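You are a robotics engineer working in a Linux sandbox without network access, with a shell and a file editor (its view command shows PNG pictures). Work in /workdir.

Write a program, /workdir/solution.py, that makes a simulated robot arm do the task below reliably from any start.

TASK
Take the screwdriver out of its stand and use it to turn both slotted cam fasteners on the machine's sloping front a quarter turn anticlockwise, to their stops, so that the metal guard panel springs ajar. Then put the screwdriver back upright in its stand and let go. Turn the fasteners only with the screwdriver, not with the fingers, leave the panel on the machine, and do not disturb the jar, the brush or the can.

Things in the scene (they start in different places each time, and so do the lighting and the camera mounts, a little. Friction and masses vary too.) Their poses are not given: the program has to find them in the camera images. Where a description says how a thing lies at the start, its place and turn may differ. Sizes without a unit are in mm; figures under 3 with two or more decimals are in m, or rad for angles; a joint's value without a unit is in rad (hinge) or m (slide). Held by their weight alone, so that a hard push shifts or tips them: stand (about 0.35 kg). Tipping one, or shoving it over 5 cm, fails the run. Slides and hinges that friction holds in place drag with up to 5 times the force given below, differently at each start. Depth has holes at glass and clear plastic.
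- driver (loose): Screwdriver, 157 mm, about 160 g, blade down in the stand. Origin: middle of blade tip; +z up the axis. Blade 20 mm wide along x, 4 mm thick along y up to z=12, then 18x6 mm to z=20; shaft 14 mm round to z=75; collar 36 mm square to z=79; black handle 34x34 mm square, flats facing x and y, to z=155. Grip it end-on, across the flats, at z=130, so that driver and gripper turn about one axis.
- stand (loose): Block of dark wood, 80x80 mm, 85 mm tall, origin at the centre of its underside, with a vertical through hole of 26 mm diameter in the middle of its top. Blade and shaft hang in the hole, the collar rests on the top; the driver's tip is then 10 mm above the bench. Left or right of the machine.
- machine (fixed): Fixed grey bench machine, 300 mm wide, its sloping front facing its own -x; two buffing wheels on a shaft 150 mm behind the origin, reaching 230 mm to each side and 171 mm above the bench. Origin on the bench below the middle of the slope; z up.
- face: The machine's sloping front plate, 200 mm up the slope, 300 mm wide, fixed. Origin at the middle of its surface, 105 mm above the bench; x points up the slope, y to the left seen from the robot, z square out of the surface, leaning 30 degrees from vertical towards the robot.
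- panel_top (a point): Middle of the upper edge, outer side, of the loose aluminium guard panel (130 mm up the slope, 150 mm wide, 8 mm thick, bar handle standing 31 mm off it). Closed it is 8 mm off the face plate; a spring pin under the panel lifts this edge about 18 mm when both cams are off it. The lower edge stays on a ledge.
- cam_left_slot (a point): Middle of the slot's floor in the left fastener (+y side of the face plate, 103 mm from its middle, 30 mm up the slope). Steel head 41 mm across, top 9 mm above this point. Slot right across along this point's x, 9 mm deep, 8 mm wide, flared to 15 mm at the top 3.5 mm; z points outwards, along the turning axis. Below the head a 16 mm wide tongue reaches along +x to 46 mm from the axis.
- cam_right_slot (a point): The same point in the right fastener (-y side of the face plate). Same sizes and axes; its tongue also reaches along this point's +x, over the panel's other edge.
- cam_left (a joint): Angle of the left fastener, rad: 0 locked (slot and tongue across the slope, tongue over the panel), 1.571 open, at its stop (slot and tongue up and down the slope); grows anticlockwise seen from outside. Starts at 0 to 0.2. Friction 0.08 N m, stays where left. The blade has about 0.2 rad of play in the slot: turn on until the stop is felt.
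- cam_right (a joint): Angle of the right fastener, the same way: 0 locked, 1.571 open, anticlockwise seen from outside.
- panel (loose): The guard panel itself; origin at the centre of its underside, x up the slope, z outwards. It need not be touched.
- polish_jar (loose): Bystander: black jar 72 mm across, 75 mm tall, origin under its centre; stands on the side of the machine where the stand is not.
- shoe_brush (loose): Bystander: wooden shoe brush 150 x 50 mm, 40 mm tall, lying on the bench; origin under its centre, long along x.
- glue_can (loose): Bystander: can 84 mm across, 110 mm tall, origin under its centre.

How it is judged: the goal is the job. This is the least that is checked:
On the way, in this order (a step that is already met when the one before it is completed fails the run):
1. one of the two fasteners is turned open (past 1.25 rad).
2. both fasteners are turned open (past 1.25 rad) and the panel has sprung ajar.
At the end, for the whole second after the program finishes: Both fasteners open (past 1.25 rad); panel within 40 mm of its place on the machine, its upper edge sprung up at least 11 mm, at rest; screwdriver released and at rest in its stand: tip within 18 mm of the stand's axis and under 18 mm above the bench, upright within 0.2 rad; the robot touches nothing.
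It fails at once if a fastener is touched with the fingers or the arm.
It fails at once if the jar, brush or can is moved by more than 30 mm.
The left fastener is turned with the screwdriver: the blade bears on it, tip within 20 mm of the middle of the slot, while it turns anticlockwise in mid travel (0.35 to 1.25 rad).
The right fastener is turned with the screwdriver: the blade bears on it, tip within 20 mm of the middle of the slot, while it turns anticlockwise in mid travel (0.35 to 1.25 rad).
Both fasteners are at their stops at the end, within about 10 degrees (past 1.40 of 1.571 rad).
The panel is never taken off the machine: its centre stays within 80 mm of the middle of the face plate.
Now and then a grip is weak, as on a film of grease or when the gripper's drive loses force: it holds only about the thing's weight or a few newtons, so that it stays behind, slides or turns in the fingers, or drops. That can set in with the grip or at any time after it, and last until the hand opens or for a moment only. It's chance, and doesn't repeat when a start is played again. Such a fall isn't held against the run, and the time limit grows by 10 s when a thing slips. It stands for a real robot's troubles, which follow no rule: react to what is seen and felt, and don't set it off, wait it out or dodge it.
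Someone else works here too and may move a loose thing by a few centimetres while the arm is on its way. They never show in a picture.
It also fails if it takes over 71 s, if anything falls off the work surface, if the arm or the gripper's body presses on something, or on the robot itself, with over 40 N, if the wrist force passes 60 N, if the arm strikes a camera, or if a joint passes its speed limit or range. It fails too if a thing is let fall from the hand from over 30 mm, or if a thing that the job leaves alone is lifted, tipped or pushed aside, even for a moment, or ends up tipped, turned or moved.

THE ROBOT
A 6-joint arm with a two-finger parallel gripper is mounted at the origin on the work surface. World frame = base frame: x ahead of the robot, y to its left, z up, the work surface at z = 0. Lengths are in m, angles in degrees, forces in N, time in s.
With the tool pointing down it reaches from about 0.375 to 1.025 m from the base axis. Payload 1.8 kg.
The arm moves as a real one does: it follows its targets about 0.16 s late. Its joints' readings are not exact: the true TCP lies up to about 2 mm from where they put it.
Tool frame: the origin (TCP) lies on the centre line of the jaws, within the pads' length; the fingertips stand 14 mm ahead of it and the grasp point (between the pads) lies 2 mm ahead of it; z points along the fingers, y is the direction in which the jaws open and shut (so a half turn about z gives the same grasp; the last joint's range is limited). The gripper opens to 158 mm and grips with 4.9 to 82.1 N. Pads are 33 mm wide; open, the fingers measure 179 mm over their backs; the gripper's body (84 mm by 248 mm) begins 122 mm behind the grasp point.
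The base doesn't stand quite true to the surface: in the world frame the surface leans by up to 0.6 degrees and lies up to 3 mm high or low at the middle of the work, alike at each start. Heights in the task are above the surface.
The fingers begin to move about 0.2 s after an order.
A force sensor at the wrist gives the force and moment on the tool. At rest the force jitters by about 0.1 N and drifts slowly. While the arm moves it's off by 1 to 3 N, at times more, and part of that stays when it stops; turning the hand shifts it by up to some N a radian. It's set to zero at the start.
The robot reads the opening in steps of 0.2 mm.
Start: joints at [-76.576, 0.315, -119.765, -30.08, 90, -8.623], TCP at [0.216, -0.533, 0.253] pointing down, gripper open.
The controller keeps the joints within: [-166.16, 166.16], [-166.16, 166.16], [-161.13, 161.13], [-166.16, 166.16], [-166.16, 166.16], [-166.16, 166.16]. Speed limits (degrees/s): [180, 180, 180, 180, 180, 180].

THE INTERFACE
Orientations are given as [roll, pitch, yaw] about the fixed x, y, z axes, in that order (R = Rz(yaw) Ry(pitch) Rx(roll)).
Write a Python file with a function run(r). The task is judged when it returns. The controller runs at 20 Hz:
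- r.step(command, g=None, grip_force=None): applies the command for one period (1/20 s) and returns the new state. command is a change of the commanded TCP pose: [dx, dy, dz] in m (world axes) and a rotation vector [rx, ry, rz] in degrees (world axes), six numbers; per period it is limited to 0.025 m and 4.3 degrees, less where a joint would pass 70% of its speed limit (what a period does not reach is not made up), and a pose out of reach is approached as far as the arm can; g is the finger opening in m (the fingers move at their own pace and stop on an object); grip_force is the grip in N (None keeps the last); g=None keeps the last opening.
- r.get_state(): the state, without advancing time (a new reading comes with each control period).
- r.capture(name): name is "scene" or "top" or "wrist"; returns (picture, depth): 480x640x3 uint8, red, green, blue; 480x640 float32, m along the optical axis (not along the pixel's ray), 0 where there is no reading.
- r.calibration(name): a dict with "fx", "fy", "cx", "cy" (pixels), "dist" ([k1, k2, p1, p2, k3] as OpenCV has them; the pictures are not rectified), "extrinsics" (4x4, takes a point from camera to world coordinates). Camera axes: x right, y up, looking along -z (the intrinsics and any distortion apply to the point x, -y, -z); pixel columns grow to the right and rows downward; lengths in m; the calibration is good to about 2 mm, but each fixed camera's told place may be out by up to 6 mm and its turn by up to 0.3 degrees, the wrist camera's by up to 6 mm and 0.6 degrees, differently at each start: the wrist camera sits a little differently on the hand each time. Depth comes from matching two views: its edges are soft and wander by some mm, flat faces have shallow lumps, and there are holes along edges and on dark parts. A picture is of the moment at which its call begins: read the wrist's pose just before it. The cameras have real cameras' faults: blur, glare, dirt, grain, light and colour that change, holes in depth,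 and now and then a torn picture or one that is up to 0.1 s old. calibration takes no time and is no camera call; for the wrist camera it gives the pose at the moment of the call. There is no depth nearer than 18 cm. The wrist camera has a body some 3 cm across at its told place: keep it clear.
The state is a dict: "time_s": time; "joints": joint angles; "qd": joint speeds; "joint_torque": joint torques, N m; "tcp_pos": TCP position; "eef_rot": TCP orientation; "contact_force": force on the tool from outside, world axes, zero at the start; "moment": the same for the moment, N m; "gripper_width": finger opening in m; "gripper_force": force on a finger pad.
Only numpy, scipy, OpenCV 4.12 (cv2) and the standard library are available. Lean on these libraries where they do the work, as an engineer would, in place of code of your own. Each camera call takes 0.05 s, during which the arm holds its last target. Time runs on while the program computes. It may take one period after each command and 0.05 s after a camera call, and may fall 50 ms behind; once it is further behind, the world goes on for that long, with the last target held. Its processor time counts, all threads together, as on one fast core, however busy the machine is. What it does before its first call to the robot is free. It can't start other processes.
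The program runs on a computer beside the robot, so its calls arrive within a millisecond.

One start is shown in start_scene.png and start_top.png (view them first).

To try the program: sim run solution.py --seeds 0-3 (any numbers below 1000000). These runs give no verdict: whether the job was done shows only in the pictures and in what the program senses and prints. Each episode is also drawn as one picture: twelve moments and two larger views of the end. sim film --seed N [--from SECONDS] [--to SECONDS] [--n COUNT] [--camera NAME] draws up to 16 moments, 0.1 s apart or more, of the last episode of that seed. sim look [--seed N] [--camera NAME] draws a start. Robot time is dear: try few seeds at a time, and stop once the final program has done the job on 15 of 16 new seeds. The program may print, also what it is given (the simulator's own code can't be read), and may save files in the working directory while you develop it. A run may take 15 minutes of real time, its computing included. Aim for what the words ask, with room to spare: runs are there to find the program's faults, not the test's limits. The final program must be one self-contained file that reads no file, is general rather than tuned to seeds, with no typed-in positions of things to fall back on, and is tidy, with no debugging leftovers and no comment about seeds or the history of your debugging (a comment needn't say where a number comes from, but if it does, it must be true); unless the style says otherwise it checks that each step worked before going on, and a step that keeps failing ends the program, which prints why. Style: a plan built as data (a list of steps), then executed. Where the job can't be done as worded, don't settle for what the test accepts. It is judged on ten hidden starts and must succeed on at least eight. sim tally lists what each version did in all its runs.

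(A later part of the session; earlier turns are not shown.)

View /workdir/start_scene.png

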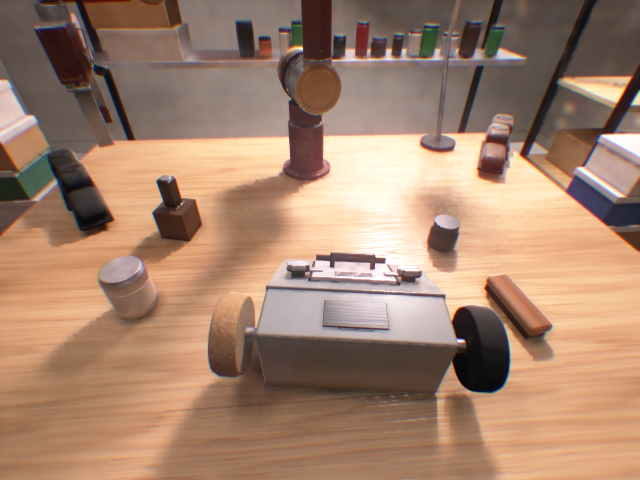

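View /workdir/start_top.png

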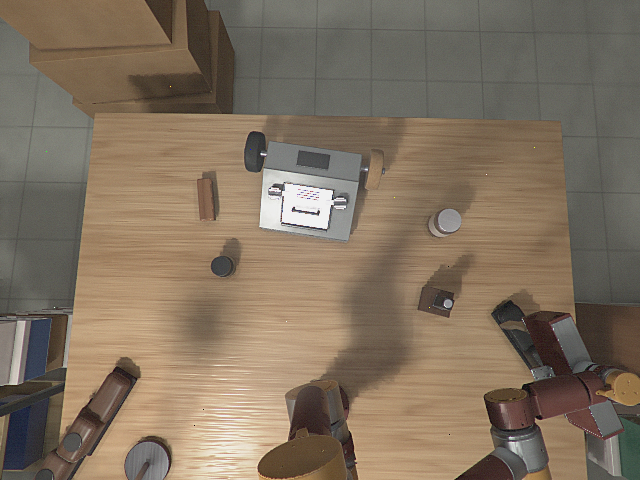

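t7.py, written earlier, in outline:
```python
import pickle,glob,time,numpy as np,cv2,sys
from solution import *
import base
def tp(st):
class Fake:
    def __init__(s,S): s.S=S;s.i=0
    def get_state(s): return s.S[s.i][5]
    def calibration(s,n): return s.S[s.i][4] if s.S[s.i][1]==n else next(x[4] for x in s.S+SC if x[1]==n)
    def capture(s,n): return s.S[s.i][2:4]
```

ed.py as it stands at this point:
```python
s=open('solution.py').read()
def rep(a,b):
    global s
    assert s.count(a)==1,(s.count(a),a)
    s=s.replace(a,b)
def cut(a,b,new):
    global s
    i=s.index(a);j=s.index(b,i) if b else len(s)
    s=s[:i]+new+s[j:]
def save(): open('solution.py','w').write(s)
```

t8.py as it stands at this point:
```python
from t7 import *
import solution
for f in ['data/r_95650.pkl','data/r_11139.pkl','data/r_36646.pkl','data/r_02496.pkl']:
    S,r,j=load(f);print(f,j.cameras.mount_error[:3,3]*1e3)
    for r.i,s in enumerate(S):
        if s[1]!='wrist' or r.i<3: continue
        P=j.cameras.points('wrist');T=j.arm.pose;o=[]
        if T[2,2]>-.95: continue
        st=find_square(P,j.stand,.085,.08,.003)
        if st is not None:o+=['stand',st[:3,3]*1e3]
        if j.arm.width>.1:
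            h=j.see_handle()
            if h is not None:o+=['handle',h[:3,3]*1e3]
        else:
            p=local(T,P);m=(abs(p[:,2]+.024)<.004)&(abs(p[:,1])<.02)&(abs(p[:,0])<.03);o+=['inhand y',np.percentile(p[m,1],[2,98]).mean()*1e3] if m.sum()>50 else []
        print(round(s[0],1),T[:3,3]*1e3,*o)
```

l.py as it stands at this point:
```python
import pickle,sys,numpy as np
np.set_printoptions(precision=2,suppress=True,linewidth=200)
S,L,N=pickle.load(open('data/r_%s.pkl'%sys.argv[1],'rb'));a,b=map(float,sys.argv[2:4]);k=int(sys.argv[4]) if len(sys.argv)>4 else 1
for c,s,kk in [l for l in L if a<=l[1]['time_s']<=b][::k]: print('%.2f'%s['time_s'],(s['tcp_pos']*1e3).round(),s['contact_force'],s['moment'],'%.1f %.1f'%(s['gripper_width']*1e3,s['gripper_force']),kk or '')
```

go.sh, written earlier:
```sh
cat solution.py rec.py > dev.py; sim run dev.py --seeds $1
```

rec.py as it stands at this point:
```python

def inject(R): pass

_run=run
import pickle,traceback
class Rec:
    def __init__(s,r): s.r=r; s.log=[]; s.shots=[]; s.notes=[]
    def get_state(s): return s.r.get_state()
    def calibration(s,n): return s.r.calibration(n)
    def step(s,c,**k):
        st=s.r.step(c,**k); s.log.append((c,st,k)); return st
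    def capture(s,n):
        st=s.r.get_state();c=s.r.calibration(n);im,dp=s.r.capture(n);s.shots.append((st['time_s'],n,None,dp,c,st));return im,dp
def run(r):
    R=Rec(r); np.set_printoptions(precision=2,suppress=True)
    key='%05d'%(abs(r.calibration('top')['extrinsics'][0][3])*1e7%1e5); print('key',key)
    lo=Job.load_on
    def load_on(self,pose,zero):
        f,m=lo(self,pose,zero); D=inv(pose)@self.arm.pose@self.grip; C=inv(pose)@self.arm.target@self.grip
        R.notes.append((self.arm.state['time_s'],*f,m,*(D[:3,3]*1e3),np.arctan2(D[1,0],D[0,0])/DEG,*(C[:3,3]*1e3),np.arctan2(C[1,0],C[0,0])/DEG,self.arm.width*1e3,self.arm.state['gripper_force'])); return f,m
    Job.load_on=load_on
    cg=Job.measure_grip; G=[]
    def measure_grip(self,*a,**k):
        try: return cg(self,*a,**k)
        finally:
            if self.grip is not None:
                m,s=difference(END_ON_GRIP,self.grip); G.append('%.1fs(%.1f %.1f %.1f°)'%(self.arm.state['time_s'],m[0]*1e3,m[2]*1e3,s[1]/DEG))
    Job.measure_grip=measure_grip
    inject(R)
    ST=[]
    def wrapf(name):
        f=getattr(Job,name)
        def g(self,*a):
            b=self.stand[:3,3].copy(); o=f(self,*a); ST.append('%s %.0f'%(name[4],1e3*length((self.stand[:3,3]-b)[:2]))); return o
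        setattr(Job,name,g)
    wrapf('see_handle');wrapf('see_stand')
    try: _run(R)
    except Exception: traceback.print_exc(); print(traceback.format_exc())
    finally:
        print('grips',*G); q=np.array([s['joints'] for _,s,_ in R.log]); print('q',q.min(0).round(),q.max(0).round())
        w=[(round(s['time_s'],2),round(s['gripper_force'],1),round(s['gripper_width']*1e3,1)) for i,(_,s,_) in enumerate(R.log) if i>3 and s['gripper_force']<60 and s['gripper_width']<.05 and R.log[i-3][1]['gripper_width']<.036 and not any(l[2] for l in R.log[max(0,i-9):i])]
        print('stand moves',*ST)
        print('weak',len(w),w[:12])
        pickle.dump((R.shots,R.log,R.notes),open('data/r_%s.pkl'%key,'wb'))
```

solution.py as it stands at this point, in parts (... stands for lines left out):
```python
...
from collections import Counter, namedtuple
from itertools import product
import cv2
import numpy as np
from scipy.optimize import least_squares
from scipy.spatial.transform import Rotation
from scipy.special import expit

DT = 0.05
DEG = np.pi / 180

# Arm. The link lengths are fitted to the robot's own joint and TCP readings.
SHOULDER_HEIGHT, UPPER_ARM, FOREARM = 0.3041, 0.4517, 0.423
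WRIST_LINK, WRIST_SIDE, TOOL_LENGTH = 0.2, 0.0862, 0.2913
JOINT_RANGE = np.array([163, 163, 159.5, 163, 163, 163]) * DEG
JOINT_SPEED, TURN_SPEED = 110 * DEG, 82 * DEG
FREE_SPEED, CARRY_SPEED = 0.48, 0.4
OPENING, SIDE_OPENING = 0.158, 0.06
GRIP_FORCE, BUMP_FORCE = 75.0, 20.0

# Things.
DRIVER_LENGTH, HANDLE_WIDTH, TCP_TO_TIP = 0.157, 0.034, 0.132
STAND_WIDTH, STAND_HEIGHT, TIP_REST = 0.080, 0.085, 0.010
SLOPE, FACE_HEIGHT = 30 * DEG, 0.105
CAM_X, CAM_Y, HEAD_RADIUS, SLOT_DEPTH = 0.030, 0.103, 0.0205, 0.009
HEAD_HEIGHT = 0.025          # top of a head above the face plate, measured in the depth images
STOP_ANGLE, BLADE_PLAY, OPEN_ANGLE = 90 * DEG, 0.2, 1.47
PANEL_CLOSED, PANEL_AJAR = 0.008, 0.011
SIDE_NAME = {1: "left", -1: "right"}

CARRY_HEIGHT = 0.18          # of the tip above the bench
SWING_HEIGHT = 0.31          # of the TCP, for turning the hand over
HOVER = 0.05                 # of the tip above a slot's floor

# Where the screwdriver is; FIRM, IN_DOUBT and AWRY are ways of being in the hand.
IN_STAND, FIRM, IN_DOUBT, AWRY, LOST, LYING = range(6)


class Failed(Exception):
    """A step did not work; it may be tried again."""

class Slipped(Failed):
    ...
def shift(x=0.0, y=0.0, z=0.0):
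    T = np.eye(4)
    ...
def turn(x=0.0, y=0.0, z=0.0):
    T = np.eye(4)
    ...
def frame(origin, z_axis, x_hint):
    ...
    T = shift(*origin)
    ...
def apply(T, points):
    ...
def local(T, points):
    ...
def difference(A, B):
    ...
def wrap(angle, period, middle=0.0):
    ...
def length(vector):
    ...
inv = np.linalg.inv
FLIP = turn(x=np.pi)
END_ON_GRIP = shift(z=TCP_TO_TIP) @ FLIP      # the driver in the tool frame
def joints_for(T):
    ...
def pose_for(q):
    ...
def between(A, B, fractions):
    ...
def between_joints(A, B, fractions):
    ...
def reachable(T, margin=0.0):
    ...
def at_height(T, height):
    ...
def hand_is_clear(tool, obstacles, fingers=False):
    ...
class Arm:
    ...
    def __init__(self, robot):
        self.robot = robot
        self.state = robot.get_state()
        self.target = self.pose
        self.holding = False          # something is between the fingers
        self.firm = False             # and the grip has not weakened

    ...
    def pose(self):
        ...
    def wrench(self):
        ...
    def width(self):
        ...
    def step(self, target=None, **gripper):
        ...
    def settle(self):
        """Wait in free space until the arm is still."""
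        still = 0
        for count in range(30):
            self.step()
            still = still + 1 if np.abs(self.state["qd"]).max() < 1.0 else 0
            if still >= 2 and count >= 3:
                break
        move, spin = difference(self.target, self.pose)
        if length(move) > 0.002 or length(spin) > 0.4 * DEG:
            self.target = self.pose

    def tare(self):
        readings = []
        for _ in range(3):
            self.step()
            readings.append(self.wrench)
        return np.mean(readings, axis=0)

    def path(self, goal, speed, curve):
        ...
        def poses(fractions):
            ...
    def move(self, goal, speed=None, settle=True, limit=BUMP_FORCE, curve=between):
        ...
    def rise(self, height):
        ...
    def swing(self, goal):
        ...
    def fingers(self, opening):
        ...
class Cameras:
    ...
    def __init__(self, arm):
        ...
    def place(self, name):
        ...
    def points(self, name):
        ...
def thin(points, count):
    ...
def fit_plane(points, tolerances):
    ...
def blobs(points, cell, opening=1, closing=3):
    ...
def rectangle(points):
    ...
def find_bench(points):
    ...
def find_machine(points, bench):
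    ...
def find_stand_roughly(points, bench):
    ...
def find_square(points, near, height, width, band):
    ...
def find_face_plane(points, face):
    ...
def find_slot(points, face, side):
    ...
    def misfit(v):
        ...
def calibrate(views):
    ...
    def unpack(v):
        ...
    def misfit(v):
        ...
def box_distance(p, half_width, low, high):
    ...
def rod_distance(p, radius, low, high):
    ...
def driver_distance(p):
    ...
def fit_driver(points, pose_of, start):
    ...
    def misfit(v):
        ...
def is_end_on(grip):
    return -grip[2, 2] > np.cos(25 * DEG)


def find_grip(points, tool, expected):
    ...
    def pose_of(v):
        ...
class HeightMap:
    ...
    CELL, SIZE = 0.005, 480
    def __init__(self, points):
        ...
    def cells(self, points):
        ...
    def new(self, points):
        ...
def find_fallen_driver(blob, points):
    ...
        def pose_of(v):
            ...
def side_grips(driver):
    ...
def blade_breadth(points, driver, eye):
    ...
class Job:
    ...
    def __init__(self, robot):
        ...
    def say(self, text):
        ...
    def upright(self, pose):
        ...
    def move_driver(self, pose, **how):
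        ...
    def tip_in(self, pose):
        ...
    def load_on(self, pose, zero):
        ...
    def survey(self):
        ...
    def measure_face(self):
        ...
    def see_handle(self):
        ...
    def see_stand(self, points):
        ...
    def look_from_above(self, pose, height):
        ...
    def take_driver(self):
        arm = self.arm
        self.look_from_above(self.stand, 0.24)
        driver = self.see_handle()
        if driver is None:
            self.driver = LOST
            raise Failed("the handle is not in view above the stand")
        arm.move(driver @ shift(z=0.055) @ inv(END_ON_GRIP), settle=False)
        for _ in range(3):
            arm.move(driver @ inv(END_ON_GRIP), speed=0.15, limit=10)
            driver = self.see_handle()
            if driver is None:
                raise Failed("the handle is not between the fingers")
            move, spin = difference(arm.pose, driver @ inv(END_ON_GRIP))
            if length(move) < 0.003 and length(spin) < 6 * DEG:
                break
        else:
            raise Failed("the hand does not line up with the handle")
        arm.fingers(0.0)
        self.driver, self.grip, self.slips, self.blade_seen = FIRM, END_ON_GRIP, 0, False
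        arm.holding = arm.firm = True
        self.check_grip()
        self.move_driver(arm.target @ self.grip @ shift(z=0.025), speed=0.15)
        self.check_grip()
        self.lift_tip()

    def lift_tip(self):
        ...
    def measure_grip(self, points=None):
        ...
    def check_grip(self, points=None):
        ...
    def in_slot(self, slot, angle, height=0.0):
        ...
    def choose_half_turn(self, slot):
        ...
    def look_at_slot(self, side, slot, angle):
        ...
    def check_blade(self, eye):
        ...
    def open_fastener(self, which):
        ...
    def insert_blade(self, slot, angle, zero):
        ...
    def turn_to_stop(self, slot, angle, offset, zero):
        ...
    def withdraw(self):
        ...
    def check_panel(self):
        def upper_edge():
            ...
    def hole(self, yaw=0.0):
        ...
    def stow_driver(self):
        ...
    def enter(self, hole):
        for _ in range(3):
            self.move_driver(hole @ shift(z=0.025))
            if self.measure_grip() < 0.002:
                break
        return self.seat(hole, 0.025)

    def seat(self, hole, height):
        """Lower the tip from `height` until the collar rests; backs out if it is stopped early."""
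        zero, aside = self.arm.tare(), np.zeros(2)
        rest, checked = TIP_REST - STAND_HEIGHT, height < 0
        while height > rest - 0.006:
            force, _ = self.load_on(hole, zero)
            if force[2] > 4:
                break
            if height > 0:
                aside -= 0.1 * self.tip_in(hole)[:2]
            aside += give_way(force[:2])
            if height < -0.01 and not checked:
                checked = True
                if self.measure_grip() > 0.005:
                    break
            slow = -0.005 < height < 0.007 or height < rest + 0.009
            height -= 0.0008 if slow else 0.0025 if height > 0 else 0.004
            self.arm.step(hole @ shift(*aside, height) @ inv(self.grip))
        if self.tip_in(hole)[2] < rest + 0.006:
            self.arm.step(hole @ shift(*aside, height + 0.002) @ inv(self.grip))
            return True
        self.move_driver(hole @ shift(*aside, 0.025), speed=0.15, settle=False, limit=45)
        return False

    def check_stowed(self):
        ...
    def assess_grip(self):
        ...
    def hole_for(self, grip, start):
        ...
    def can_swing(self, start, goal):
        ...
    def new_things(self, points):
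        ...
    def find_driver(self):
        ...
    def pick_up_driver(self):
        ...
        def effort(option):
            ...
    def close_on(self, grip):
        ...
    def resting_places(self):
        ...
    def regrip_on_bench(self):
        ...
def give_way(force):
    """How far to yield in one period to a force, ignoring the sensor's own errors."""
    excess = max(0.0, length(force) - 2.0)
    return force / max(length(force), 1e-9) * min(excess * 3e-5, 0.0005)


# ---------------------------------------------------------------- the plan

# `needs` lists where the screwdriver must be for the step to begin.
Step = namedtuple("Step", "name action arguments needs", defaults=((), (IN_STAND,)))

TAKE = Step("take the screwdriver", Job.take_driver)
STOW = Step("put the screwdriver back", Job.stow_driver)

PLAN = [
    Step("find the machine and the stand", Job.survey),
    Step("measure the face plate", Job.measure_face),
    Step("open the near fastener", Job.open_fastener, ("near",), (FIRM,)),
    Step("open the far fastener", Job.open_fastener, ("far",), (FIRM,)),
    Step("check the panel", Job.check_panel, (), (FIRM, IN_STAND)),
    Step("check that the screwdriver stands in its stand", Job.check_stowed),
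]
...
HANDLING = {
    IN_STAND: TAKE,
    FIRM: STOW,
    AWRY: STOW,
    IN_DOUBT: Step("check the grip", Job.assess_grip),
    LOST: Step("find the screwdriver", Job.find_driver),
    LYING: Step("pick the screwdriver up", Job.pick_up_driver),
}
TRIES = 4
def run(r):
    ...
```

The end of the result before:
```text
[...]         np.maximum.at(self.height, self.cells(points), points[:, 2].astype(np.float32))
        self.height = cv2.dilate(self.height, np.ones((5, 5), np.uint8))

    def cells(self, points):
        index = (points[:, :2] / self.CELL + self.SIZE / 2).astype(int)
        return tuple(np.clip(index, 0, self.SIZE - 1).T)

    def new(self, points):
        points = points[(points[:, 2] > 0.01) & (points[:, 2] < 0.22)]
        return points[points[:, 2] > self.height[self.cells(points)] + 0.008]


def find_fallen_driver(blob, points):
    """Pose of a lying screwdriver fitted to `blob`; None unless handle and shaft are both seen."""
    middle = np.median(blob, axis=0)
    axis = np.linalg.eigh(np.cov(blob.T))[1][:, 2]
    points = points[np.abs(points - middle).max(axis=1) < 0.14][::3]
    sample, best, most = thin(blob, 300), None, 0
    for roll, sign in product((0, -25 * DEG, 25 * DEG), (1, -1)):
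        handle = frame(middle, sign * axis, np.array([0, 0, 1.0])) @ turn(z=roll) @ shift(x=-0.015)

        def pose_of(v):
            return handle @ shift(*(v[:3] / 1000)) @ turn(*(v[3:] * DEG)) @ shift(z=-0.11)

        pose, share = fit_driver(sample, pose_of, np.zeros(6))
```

```bash
cd /workdir; cat > t9.py <<'E'
from t7 import *
for f in ['data/r_95650.pkl','data/r_11139.pkl','data/r_36646.pkl']:
    S,L,N=pickle.load(open(f,'rb'))
    T=pose_for(np.array([-76.576, 0.315, -119.765, -30.08, 90, -8.623])*DEG);E=[];z=0
    for c,s,k in L:
        T[:3,3]+=c[:3];T[:3,:3]=Rotation.from_rotvec(c[3:]*DEG).as_matrix()@T[:3,:3]
        z=z+1 if np.abs(c).max()<1e-9 else 0
        if z>5 and abs(s['qd']).max()<1:E.append(np.r_[(s['joints']-joints_for(T)/DEG),(apply(tp(s),np.array([0,0,.13]))-apply(T,np.array([0,0,.13])))*1e3])
    E=np.array(E);print(E.mean(0),'\n',E.std(0),'\n',abs(E).max(0))
E
python3 t9.py
```

```text
[ 0.008 -0.011  0.014  0.     0.006 -0.007  0.075  0.117  0.254] 
 [0.061 0.044 0.057 0.067 0.024 0.024 0.605 0.537 0.633] 
 [0.196 0.129 0.147 0.281 0.065 0.1   2.15  1.535 1.778]
[ 0.011 -0.01   0.013  0.001 -0.001 -0.007  0.054  0.112  0.218] 
 [0.072 0.051 0.064 0.086 0.028 0.023 0.68  0.606 0.665] 
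 [0.231 0.173 0.156 0.299 0.071 0.076 2.229 1.92  1.787]
[-0.01  -0.009 -0.001 -0.015  0.004 -0.008  0.101 -0.052  0.14 ] 
 [0.055 0.069 0.059 0.071 0.025 0.024 0.434 0.517 0.756] 
 [0.165 0.232 0.134 0.224 0.071 0.088 0.978 1.823 2.454]
```

```bash
cd /workdir; python3 - <<'E'
from ed import *
rep("JOINT_RANGE = ","START_JOINTS = np.array([-76.576, 0.315, -119.765, -30.08, 90, -8.623]) * DEG\nJOINT_RANGE = ")
rep("        self.target = self.pose\n        self.holding","        self.target = pose_for(START_JOINTS)      # the arm starts sagging a little below this\n        self.holding")
rep("if length(move) > 0.002 or length(spin) > 0.4 * DEG:","if length(move) > 0.006 or length(spin) > 1.2 * DEG:      # the controller cut a move short")
rep('''            if height > 0:
                aside -= 0.1 * self.tip_in(hole)[:2]
''','')
rep('''        for _ in range(3):
            self.move_driver(hole @ shift(z=0.025))''','''        """Go down the hole, with a run-in in which the joints can break away from their friction."""
        for _ in range(3):
            self.move_driver(hole @ shift(z=RUN_IN))''')
rep("return self.seat(hole, 0.025)","return self.seat(hole, RUN_IN)")
rep("shift(*aside, 0.025)","shift(*aside, RUN_IN)")
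rep("HOVER = 0.05                 # of the tip above a slot's floor\n","HOVER = 0.05                 # of the tip above a slot's floor\nRUN_IN = 0.03                # of the tip above the stand's hole\n")
rep("    return -grip[2, 2] > np.cos(25 * DEG)","    return -grip[2, 2] > np.cos(30 * DEG)")
save()
r=open('rec.py').read()
r=r.replace("        print('weak'","""        N=np.array(R.notes)
        if len(N):
            for seg in np.split(N,np.where(np.diff(N[:,0])>.5)[0]+1):
                i=np.argmin(abs(seg[:,7]-(6 if seg[:,7].min()>-20 else 0))); print('  contact %.0fs lat %.1f ax %.1f M %.2f entry(%.1f %.1f) zmin %.1f'%(seg[0,0],np.hypot(seg[:,1],seg[:,2]).max(),seg[:,3].max(),-seg[:,4].min(),seg[i,5],seg[i,6],seg[:,7].min()))
        print('weak'""")
open('rec.py','w').write(r)
E
sh go.sh 100-107 | grep -v -e 'find the mach' -e 'measure the face' -e printed -e grips -e 'check the panel' -e 'open the' -e drawn -e 'check that'
```

```text
seed 100: ran (37.45 s, 0.15 s of it while the program computed)
  peaks (forces smoothed over 0.04 s; joint_speed as a share of its limit): {'wrist_N': 11.21, 'joint_speed': 0.47}
    key 62761
      4.5 s  take the screwdriver
      9.8 s  that did not work: the grip has weakened
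      9.8 s  check the grip
     19.9 s  the left fastener is at 1.57 rad
     28.9 s  the right fastener is at 1.56 rad
     28.9 s  the panel has sprung up by 18 mm near its upper edge
     28.9 s  put the screwdriver back
     36.1 s  done
    q [ -77.  -44. -156.  -83.   77.  -26.] [  30.    9. -116.  -18.   95.  123.]
    stand moves h 11 h 0 s 3 h 3
      contact 14s lat 5.9 ax 12.6 M 0.61 entry(-0.0 -0.0) zmin -0.0
      contact 23s lat 5.9 ax 7.8 M 0.74 entry(0.1 -0.1) zmin -0.1
      contact 32s lat 1.8 ax 5.1 M 0.02 entry(0.4 -0.1) zmin -75.2
    weak 3 [(9.8, 42.1, 33.8), (9.85, 12.7, 34.0), (9.9, 10.7, 34.0)]
seed 101: ran (36.67 s, 0.17 s of it while the program computed)
  peaks (forces smoothed over 0.04 s; joint_speed as a share of its limit): {'wrist_N': 8.63, 'joint_speed': 0.59}
    key 40599
      4.4 s  take the screwdriver
     18.8 s  the right fastener is at 1.57 rad
     27.7 s  the left fastener is at 1.57 rad
     27.7 s  the panel has sprung up by 18 mm near its upper edge
     27.7 s  put the screwdriver back
     35.3 s  done
    q [ -77.  -30. -152.  -86.   90.  -47.] [   3.   14. -110.  -20.  107.   85.]
    stand moves h 3 h 0 s 3 h 3
      contact 13s lat 3.3 ax 7.8 M 0.58 entry(0.1 0.1) zmin -0.6
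      contact 22s lat 4.6 ax 5.9 M 0.56 entry(-0.3 0.3) zmin -0.6
      contact 31s lat 1.6 ax 5.2 M 0.02 entry(0.6 0.6) zmin -75.6
    weak 0 []
seed 102: ran (37.21 s, 0.16 s of it while the program computed)
  peaks (forces smoothed over 0.04 s; joint_speed as a share of its limit): {'wrist_N': 8.8, 'joint_speed': 0.59}
    key 90750
      4.4 s  take the screwdriver
     19.2 s  the right fastener is at 1.57 rad
     28.4 s  the left fastener is at 1.58 rad
     28.4 s  the panel has sprung up by 18 mm near its upper edge
     28.4 s  put the screwdriver back
     35.9 s  done
    q [ -77.  -47. -157.  -86.   84.  -53.] [   8.   12. -112.  -19.  107.   96.]
    stand moves h 5 h 0 s 2 h 3
      contact 14s lat 3.5 ax 6.5 M 0.49 entry(0.0 -0.1) zmin -0.3
      contact 23s lat 6.4 ax 9.0 M 0.67 entry(-0.1 -0.1) zmin -0.1
      contact 32s lat 1.6 ax 6.1 M 0.01 entry(0.6 0.4) zmin -75.1
    weak 0 []
seed 103: ran (37.28 s, 0.18 s of it while the program computed)
  peaks (forces smoothed over 0.04 s; joint_speed as a share of its limit): {'wrist_N': 7.35, 'joint_speed': 0.59}
    key 97397
      4.3 s  take the screwdriver
     19.5 s  the right fastener is at 1.60 rad
     28.3 s  the left fastener is at 1.59 rad
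     28.4 s  the panel has sprung up by 19 mm near its upper edge
     28.4 s  put the screwdriver back
     35.9 s  done
    q [ -77.  -30. -155.  -84.   90.  -68.] [  -8.   12. -112.  -19.  112.   71.]
    stand moves h 12 h 0 s 2 h 3
      contact 14s lat 5.7 ax 9.2 M 0.73 entry(-0.1 -0.2) zmin -0.2
      contact 23s lat 4.6 ax 8.2 M 0.50 entry(0.1 -0.1) zmin 0.3
      contact 32s lat 1.5 ax 4.7 M 0.02 entry(0.2 -0.1) zmin -75.1
    weak 0 []
seed 104: ran (37.27 s, 0.12 s of it while the program computed)
  peaks (forces smoothed over 0.04 s; joint_speed as a share of its limit): {'wrist_N': 10.71, 'joint_speed': 0.6}
    key 26866
      4.5 s  take the screwdriver
     19.1 s  the right fastener is at 1.55 rad
     28.1 s  the left fastener is at 1.56 rad
     28.2 s  the panel has sprung up by 18 mm near its upper edge
     28.2 s  put the screwdriver back
     35.9 s  done
    q [ -77.  -28. -150.  -85.   81.  -47.] [  12.   14. -110.  -19.  100.  102.]
    stand moves h 6 h 0 s 2 h 3
      contact 14s lat 4.4 ax 7.8 M 0.56 entry(0.1 -0.1) zmin -0.1
      contact 22s lat 5.8 ax 11.8 M 0.79 entry(-0.4 2.0) zmin -0.3
      contact 32s lat 2.4 ax 4.3 M 0.03 entry(0.2 -0.1) zmin -75.1
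    weak 0 []
seed 105: ran (37.77 s, 0.12 s of it while the program computed)
  peaks (forces smoothed over 0.04 s; joint_speed as a share of its limit): {'wrist_N': 11.09, 'joint_speed': 0.53}
    key 50427
      4.5 s  take the screwdriver
     20.1 s  the left fastener is at 1.58 rad
     29.0 s  the right fastener is at 1.58 rad
     29.1 s  the panel has sprung up by 18 mm near its upper edge
     29.1 s  put the screwdriver back
     36.4 s  done
    q [ -77.  -32. -151.  -86.   83.  -36.] [  25.    3. -120.  -18.  101.  121.]
    stand moves h 10 h 0 s 3 h 2
      contact 14s lat 3.8 ax 6.8 M 0.69 entry(-0.4 1.9) zmin -0.3
      contact 23s lat 3.0 ax 7.7 M 0.74 entry(0.1 0.1) zmin -0.3
      contact 32s lat 6.0 ax 10.3 M 0.02 entry(0.3 -0.0) zmin -75.5
    weak 0 []
seed 106: ran (37.26 s, 0.11 s of it while the program computed)
  peaks (forces smoothed over 0.04 s; joint_speed as a share of its limit): {'wrist_N': 10.61, 'joint_speed': 0.6}
    key 65812
      4.4 s  take the screwdriver
     19.0 s  the right fastener is at 1.56 rad
     28.1 s  the left fastener is at 1.53 rad
     28.2 s  the panel has sprung up by 18 mm near its upper edge
     28.2 s  put the screwdriver back
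     35.9 s  done
    q [ -77.  -33. -153.  -86.   86.  -51.] [   8.    6. -118.  -18.  104.   92.]
    stand moves h 3 h 0 s 2 h 3
      contact 13s lat 2.5 ax 7.0 M 0.59 entry(0.0 -0.1) zmin -0.2
      contact 22s lat 5.4 ax 6.4 M 0.82 entry(-0.1 0.3) zmin -0.1
      contact 32s lat 2.1 ax 5.6 M 0.02 entry(0.6 0.4) zmin -75.2
    weak 0 []
seed 107: ran (37.54 s, 0.14 s of it while the program computed)
  peaks (forces smoothed over 0.04 s; joint_speed as a share of its limit): {'wrist_N': 9.45, 'joint_speed': 0.6}
    key 26339
      4.4 s  take the screwdriver
     19.2 s  the right fastener is at 1.57 rad
     28.3 s  the left fastener is at 1.59 rad
     28.4 s  the panel has sprung up by 18 mm near its upper edge
     28.4 s  put the screwdriver back
     36.2 s  done
    q [ -77.  -35. -155.  -87.   90.  -54.] [   6.    6. -119.  -19.  108.   85.]
    stand moves h 8 h 0 s 3 h 4
      contact 13s lat 5.6 ax 10.4 M 0.72 entry(-0.1 -0.3) zmin -0.7
      contact 23s lat 5.8 ax 5.8 M 0.61 entry(-0.2 0.1) zmin -0.6
      contact 32s lat 1.6 ax 7.1 M 0.03 entry(0.7 0.5) zmin -75.7
    weak 0 []
8 run
```

```bash
cd /workdir; sed -i "s#^for f in \[.*#for f in ['data/r_%s.pkl'%k for k in sys.argv[1:]]:#" t8.py; python3 t8.py 26339 65812 50427 97397; python3 l.py 26339 33.6 35.6 2;  python3 l.py 26339 8.4 10.4 2
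```

```text
data/r_26339.pkl [-1.317 -0.994  0.   ]
5.9 [ 405.49  -345.726  237.424] stand [ 405.244 -339.956   85.051] handle [ 405.105 -340.158    9.625]
7.4 [ 405.908 -340.036  142.399] stand [ 405.261 -339.999   84.74 ] handle [ 405.494 -340.012    9.392]
8.2 [ 405.547 -339.589  141.678] inhand y 0.5718678181957805
9.0 [ 405.051 -339.074  165.91 ] inhand y 0.4860145592111669
31.0 [ 346.935 -339.047  272.693] stand [ 402.807 -338.676   85.22 ] inhand y 0.5494835559202299
31.9 [ 402.737 -338.326  247.18 ] stand [ 405.66  -339.712   85.092] inhand y 1.0069820081363154
33.3 [ 404.39  -337.683  212.789] inhand y 0.7386300882451392
36.2 [ 402.273 -337.68   238.323] stand [ 403.601 -338.553   85.122] handle [ 405.699 -341.273    9.755]
data/r_65812.pkl [-0.819 -0.181  0.   ]
6.0 [ 428.04  -322.918  239.251] stand [ 428.893 -321.398   88.345] handle [ 428.73  -320.616   13.212]
7.5 [ 429.527 -321.45   145.961] stand [ 428.727 -321.695   88.272] handle [ 428.819 -320.942   13.126]
8.3 [ 429.221 -320.932  145.243] inhand y 0.6541149689646124
9.2 [ 428.882 -320.405  169.499] inhand y 0.6549190239135043
30.7 [ 370.778 -321.528  276.625] stand [ 426.836 -320.982   88.392] inhand y 0.6505670353480877
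31.6 [ 426.731 -321.901  250.142] inhand y 0.6730109099762331
33.1 [ 428.355 -320.981  215.849] inhand y 0.720041928235814
35.9 [ 426.786 -320.789  241.819] stand [ 427.149 -320.593   88.341] handle [ 429.099 -322.421   13.306]
data/r_50427.pkl [-1.44  -4.994  0.   ]
5.9 [442.423 278.27  240.528] stand [435.815 271.378  88.821] handle [435.86  272.588  13.665]
7.6 [436.544 272.085 146.385] stand [435.531 271.413  88.633] handle [435.557 272.799  13.414]
8.4 [436.152 271.816 145.642] inhand y 1.0300439005159452
9.2 [435.389 271.539 170.008] inhand y 0.9098658790905592
31.3 [377.572 270.99  276.862] stand [432.925 271.132  89.07 ] inhand y 0.6814835436442321
32.2 [432.793 271.296 250.844] inhand y 0.8523704752050766
33.6 [434.502 270.316 216.573] inhand y 0.9483793474239395
36.4 [432.207 270.396 242.637] stand [432.545 270.584  88.904] handle [435.168 272.104  13.753]
data/r_97397.pkl [ 2.139 -2.81   0.   ]
5.7 [ 470.711 -335.762  235.884] stand [ 471.124 -348.628   85.663] handle [ 471.208 -347.048   10.438]
7.5 [ 472.031 -348.268  143.197] stand [ 471.022 -348.703   85.507] handle [ 471.074 -347.045   10.373]
8.3 [ 471.602 -348.049  142.43 ] inhand y 0.6768042703191295
9.1 [ 471.204 -347.632  166.653] inhand y 0.5218629635547287
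30.8 [ 413.415 -348.644  273.651] stand [ 469.872 -348.894   85.661] inhand y 0.5865757606975646
31.7 [ 470.162 -350.546  247.353] inhand y 0.6200731184640256
33.1 [ 471.346 -349.966  212.896] inhand y 0.4392474062762577
35.9 [ 470.438 -348.17   238.764] stand [ 470.224 -348.204   85.65 ] handle [ 472.046 -349.771   10.545]
33.64 [ 404. -338.  196.] [-0.43  0.66 -1.18] [-0.06  0.02 -0.01] 33.8 74.8 
33.74 [ 404. -338.  187.] [-0.28  0.28 -2.18] [ 0.07  0.01 -0.  ] 33.8 74.8 
33.84 [ 404. -338.  179.] [ 0.53 -1.17 -1.81] [0.01 0.01 0.02] 33.8 74.8 
33.94 [ 404. -338.  172.] [ 0.63 -0.14 -2.04] [0.02 0.01 0.  ] 33.8 74.8 
34.04 [ 404. -338.  164.] [ 0.82  0.06 -2.06] [ 0.05  0.01 -0.01] 33.8 74.8 
34.14 [ 404. -338.  156.] [ 0.91  0.31 -1.2 ] [ 0.01 -0.   -0.02] 33.8 74.8 
34.24 [ 403. -338.  149.] [ 0.04  1.08 -2.52] [0.05 0.07 0.  ] 33.8 74.8 
34.34 [ 403. -338.  146.] [ 0.23  0.07 -1.82] [ 0.05  0.   -0.01] 33.8 74.8 
34.44 [ 404. -339.  145.] [ 0.54  0.37 -1.71] [ 0.02 -0.01 -0.01] 33.8 74.8 
34.54 [ 404. -339.  144.] [-0.28  0.67 -1.99] [ 0.01  0.01 -0.03] 33.8 74.8 
34.64 [ 404. -338.  142.] [-0.15  0.67 -1.52] [ 0.04  0.02 -0.  ] 33.8 74.8 
34.74 [ 404. -340.  142.] [-0.9   1.54  5.38] [0.49 0.34 0.  ] 33.8 74.8 
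34.84 [ 405. -341.  142.] [-0.85  1.94  9.45] [ 0.76  0.53 -0.01] 33.8 74.8 {'g': 0.158, 'grip_force': 75.0}
34.94 [ 405. -341.  142.] [-0.23  1.76  8.59] [ 0.61  0.37 -0.01] 33.8 74.8 
35.04 [ 404. -340.  141.] [ 1.21 -0.61  0.22] [-0.02 -0.03 -0.02] 40.3 0.0 
35.14 [ 404. -339.  140.] [ 0.95  1.07 -0.28] [ 0.06 -0.01  0.01] 66.2 0.0 
35.24 [ 404. -339.  140.] [-0.03 -0.18 -0.14] [ 0.    0.07 -0.01] 95.8 0.0 
35.34 [ 403. -338.  139.] [ 1.67  0.37 -0.38] [-0.1  -0.12 -0.01] 125.7 0.0 
35.44 [ 399. -334.  144.] [-0.7   2.65 -3.24] [ 0.21  0.01 -0.  ] 151.8 0.0 
35.54 [ 400. -335.  164.] [-0.5  -1.9  -0.37] [-0.06  0.   -0.03] 157.2 0.0 
8.44 [ 405. -339.  142.] [ 1.46 -0.67 -0.63] [-0.1  -0.11 -0.02] 33.8 74.8 
8.54 [ 403. -336.  143.] [ 0.93  0.9  -4.62] [ 0.14 -0.16  0.01] 33.8 74.8 
8.64 [ 403. -338.  153.] [ 0.42  0.9  -2.41] [-0.02  0.08  0.  ] 33.8 74.8 
8.74 [ 406. -340.  162.] [ 0.78  0.38 -0.67] [ 0.02 -0.06 -0.  ] 33.8 74.8 
8.84 [ 405. -340.  166.] [ 0.06  0.51 -1.14] [ 0.03 -0.01 -0.02] 33.8 74.8 
8.94 [ 405. -339.  166.] [ 0.01  0.34 -2.09] [0.02 0.04 0.  ] 33.8 74.8 
9.04 [ 405. -339.  166.] [ 0.34  0.44 -1.93] [ 0.07 -0.01 -0.01] 33.8 74.8 
9.19 [ 405. -339.  166.] [ 0.15  0.81 -2.26] [ 0.02 -0.03  0.  ] 33.8 74.8 
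9.29 [ 404. -338.  170.] [-0.77  0.98 -5.11] [ 0.04  0.04 -0.01] 33.8 74.8 
9.39 [ 404. -338.  183.] [-1.4   0.9  -2.79] [ 0.02 -0.02 -0.01] 33.8 74.8 
9.49 [ 404. -338.  206.] [ 1.44  1.83 -2.57] [ 0.04  0.   -0.02] 33.8 74.8 
9.59 [ 405. -339.  238.] [ 0.67 -0.16 -4.68] [ 0.04 -0.01 -0.01] 33.8 74.8 
9.69 [ 407. -341.  271.] [0.99 0.04 1.14] [-0.02 -0.02 -0.  ] 33.8 74.8 
9.79 [ 407. -341.  294.] [ 0.5  -0.09 -1.02] [ 0.05  0.   -0.01] 33.8 74.8 
9.89 [ 406. -340.  306.] [-0.56  0.09 -0.86] [ 0.02 -0.    0.01] 33.8 74.8 
9.99 [ 405. -339.  311.] [ 0.7   1.11 -2.67] [ 0.04 -0.01 -0.  ] 33.8 74.8 
10.09 [ 405. -339.  318.] [-0.03  1.15 -3.01] [ 0.07  0.02 -0.01] 33.8 74.8 
10.19 [ 406. -340.  324.] [ 1.25 -1.42 -0.93] [-0.25  0.01 -0.01] 33.8 74.8 
10.29 [ 408. -333.  325.] [ 0.45 -1.34 -1.11] [-0.09  0.02 -0.  ] 33.8 74.8 
10.39 [ 413. -320.  324.] [ 0.38 -1.   -0.95] [-0.14  0.1  -0.01] 33.8 74.8
```

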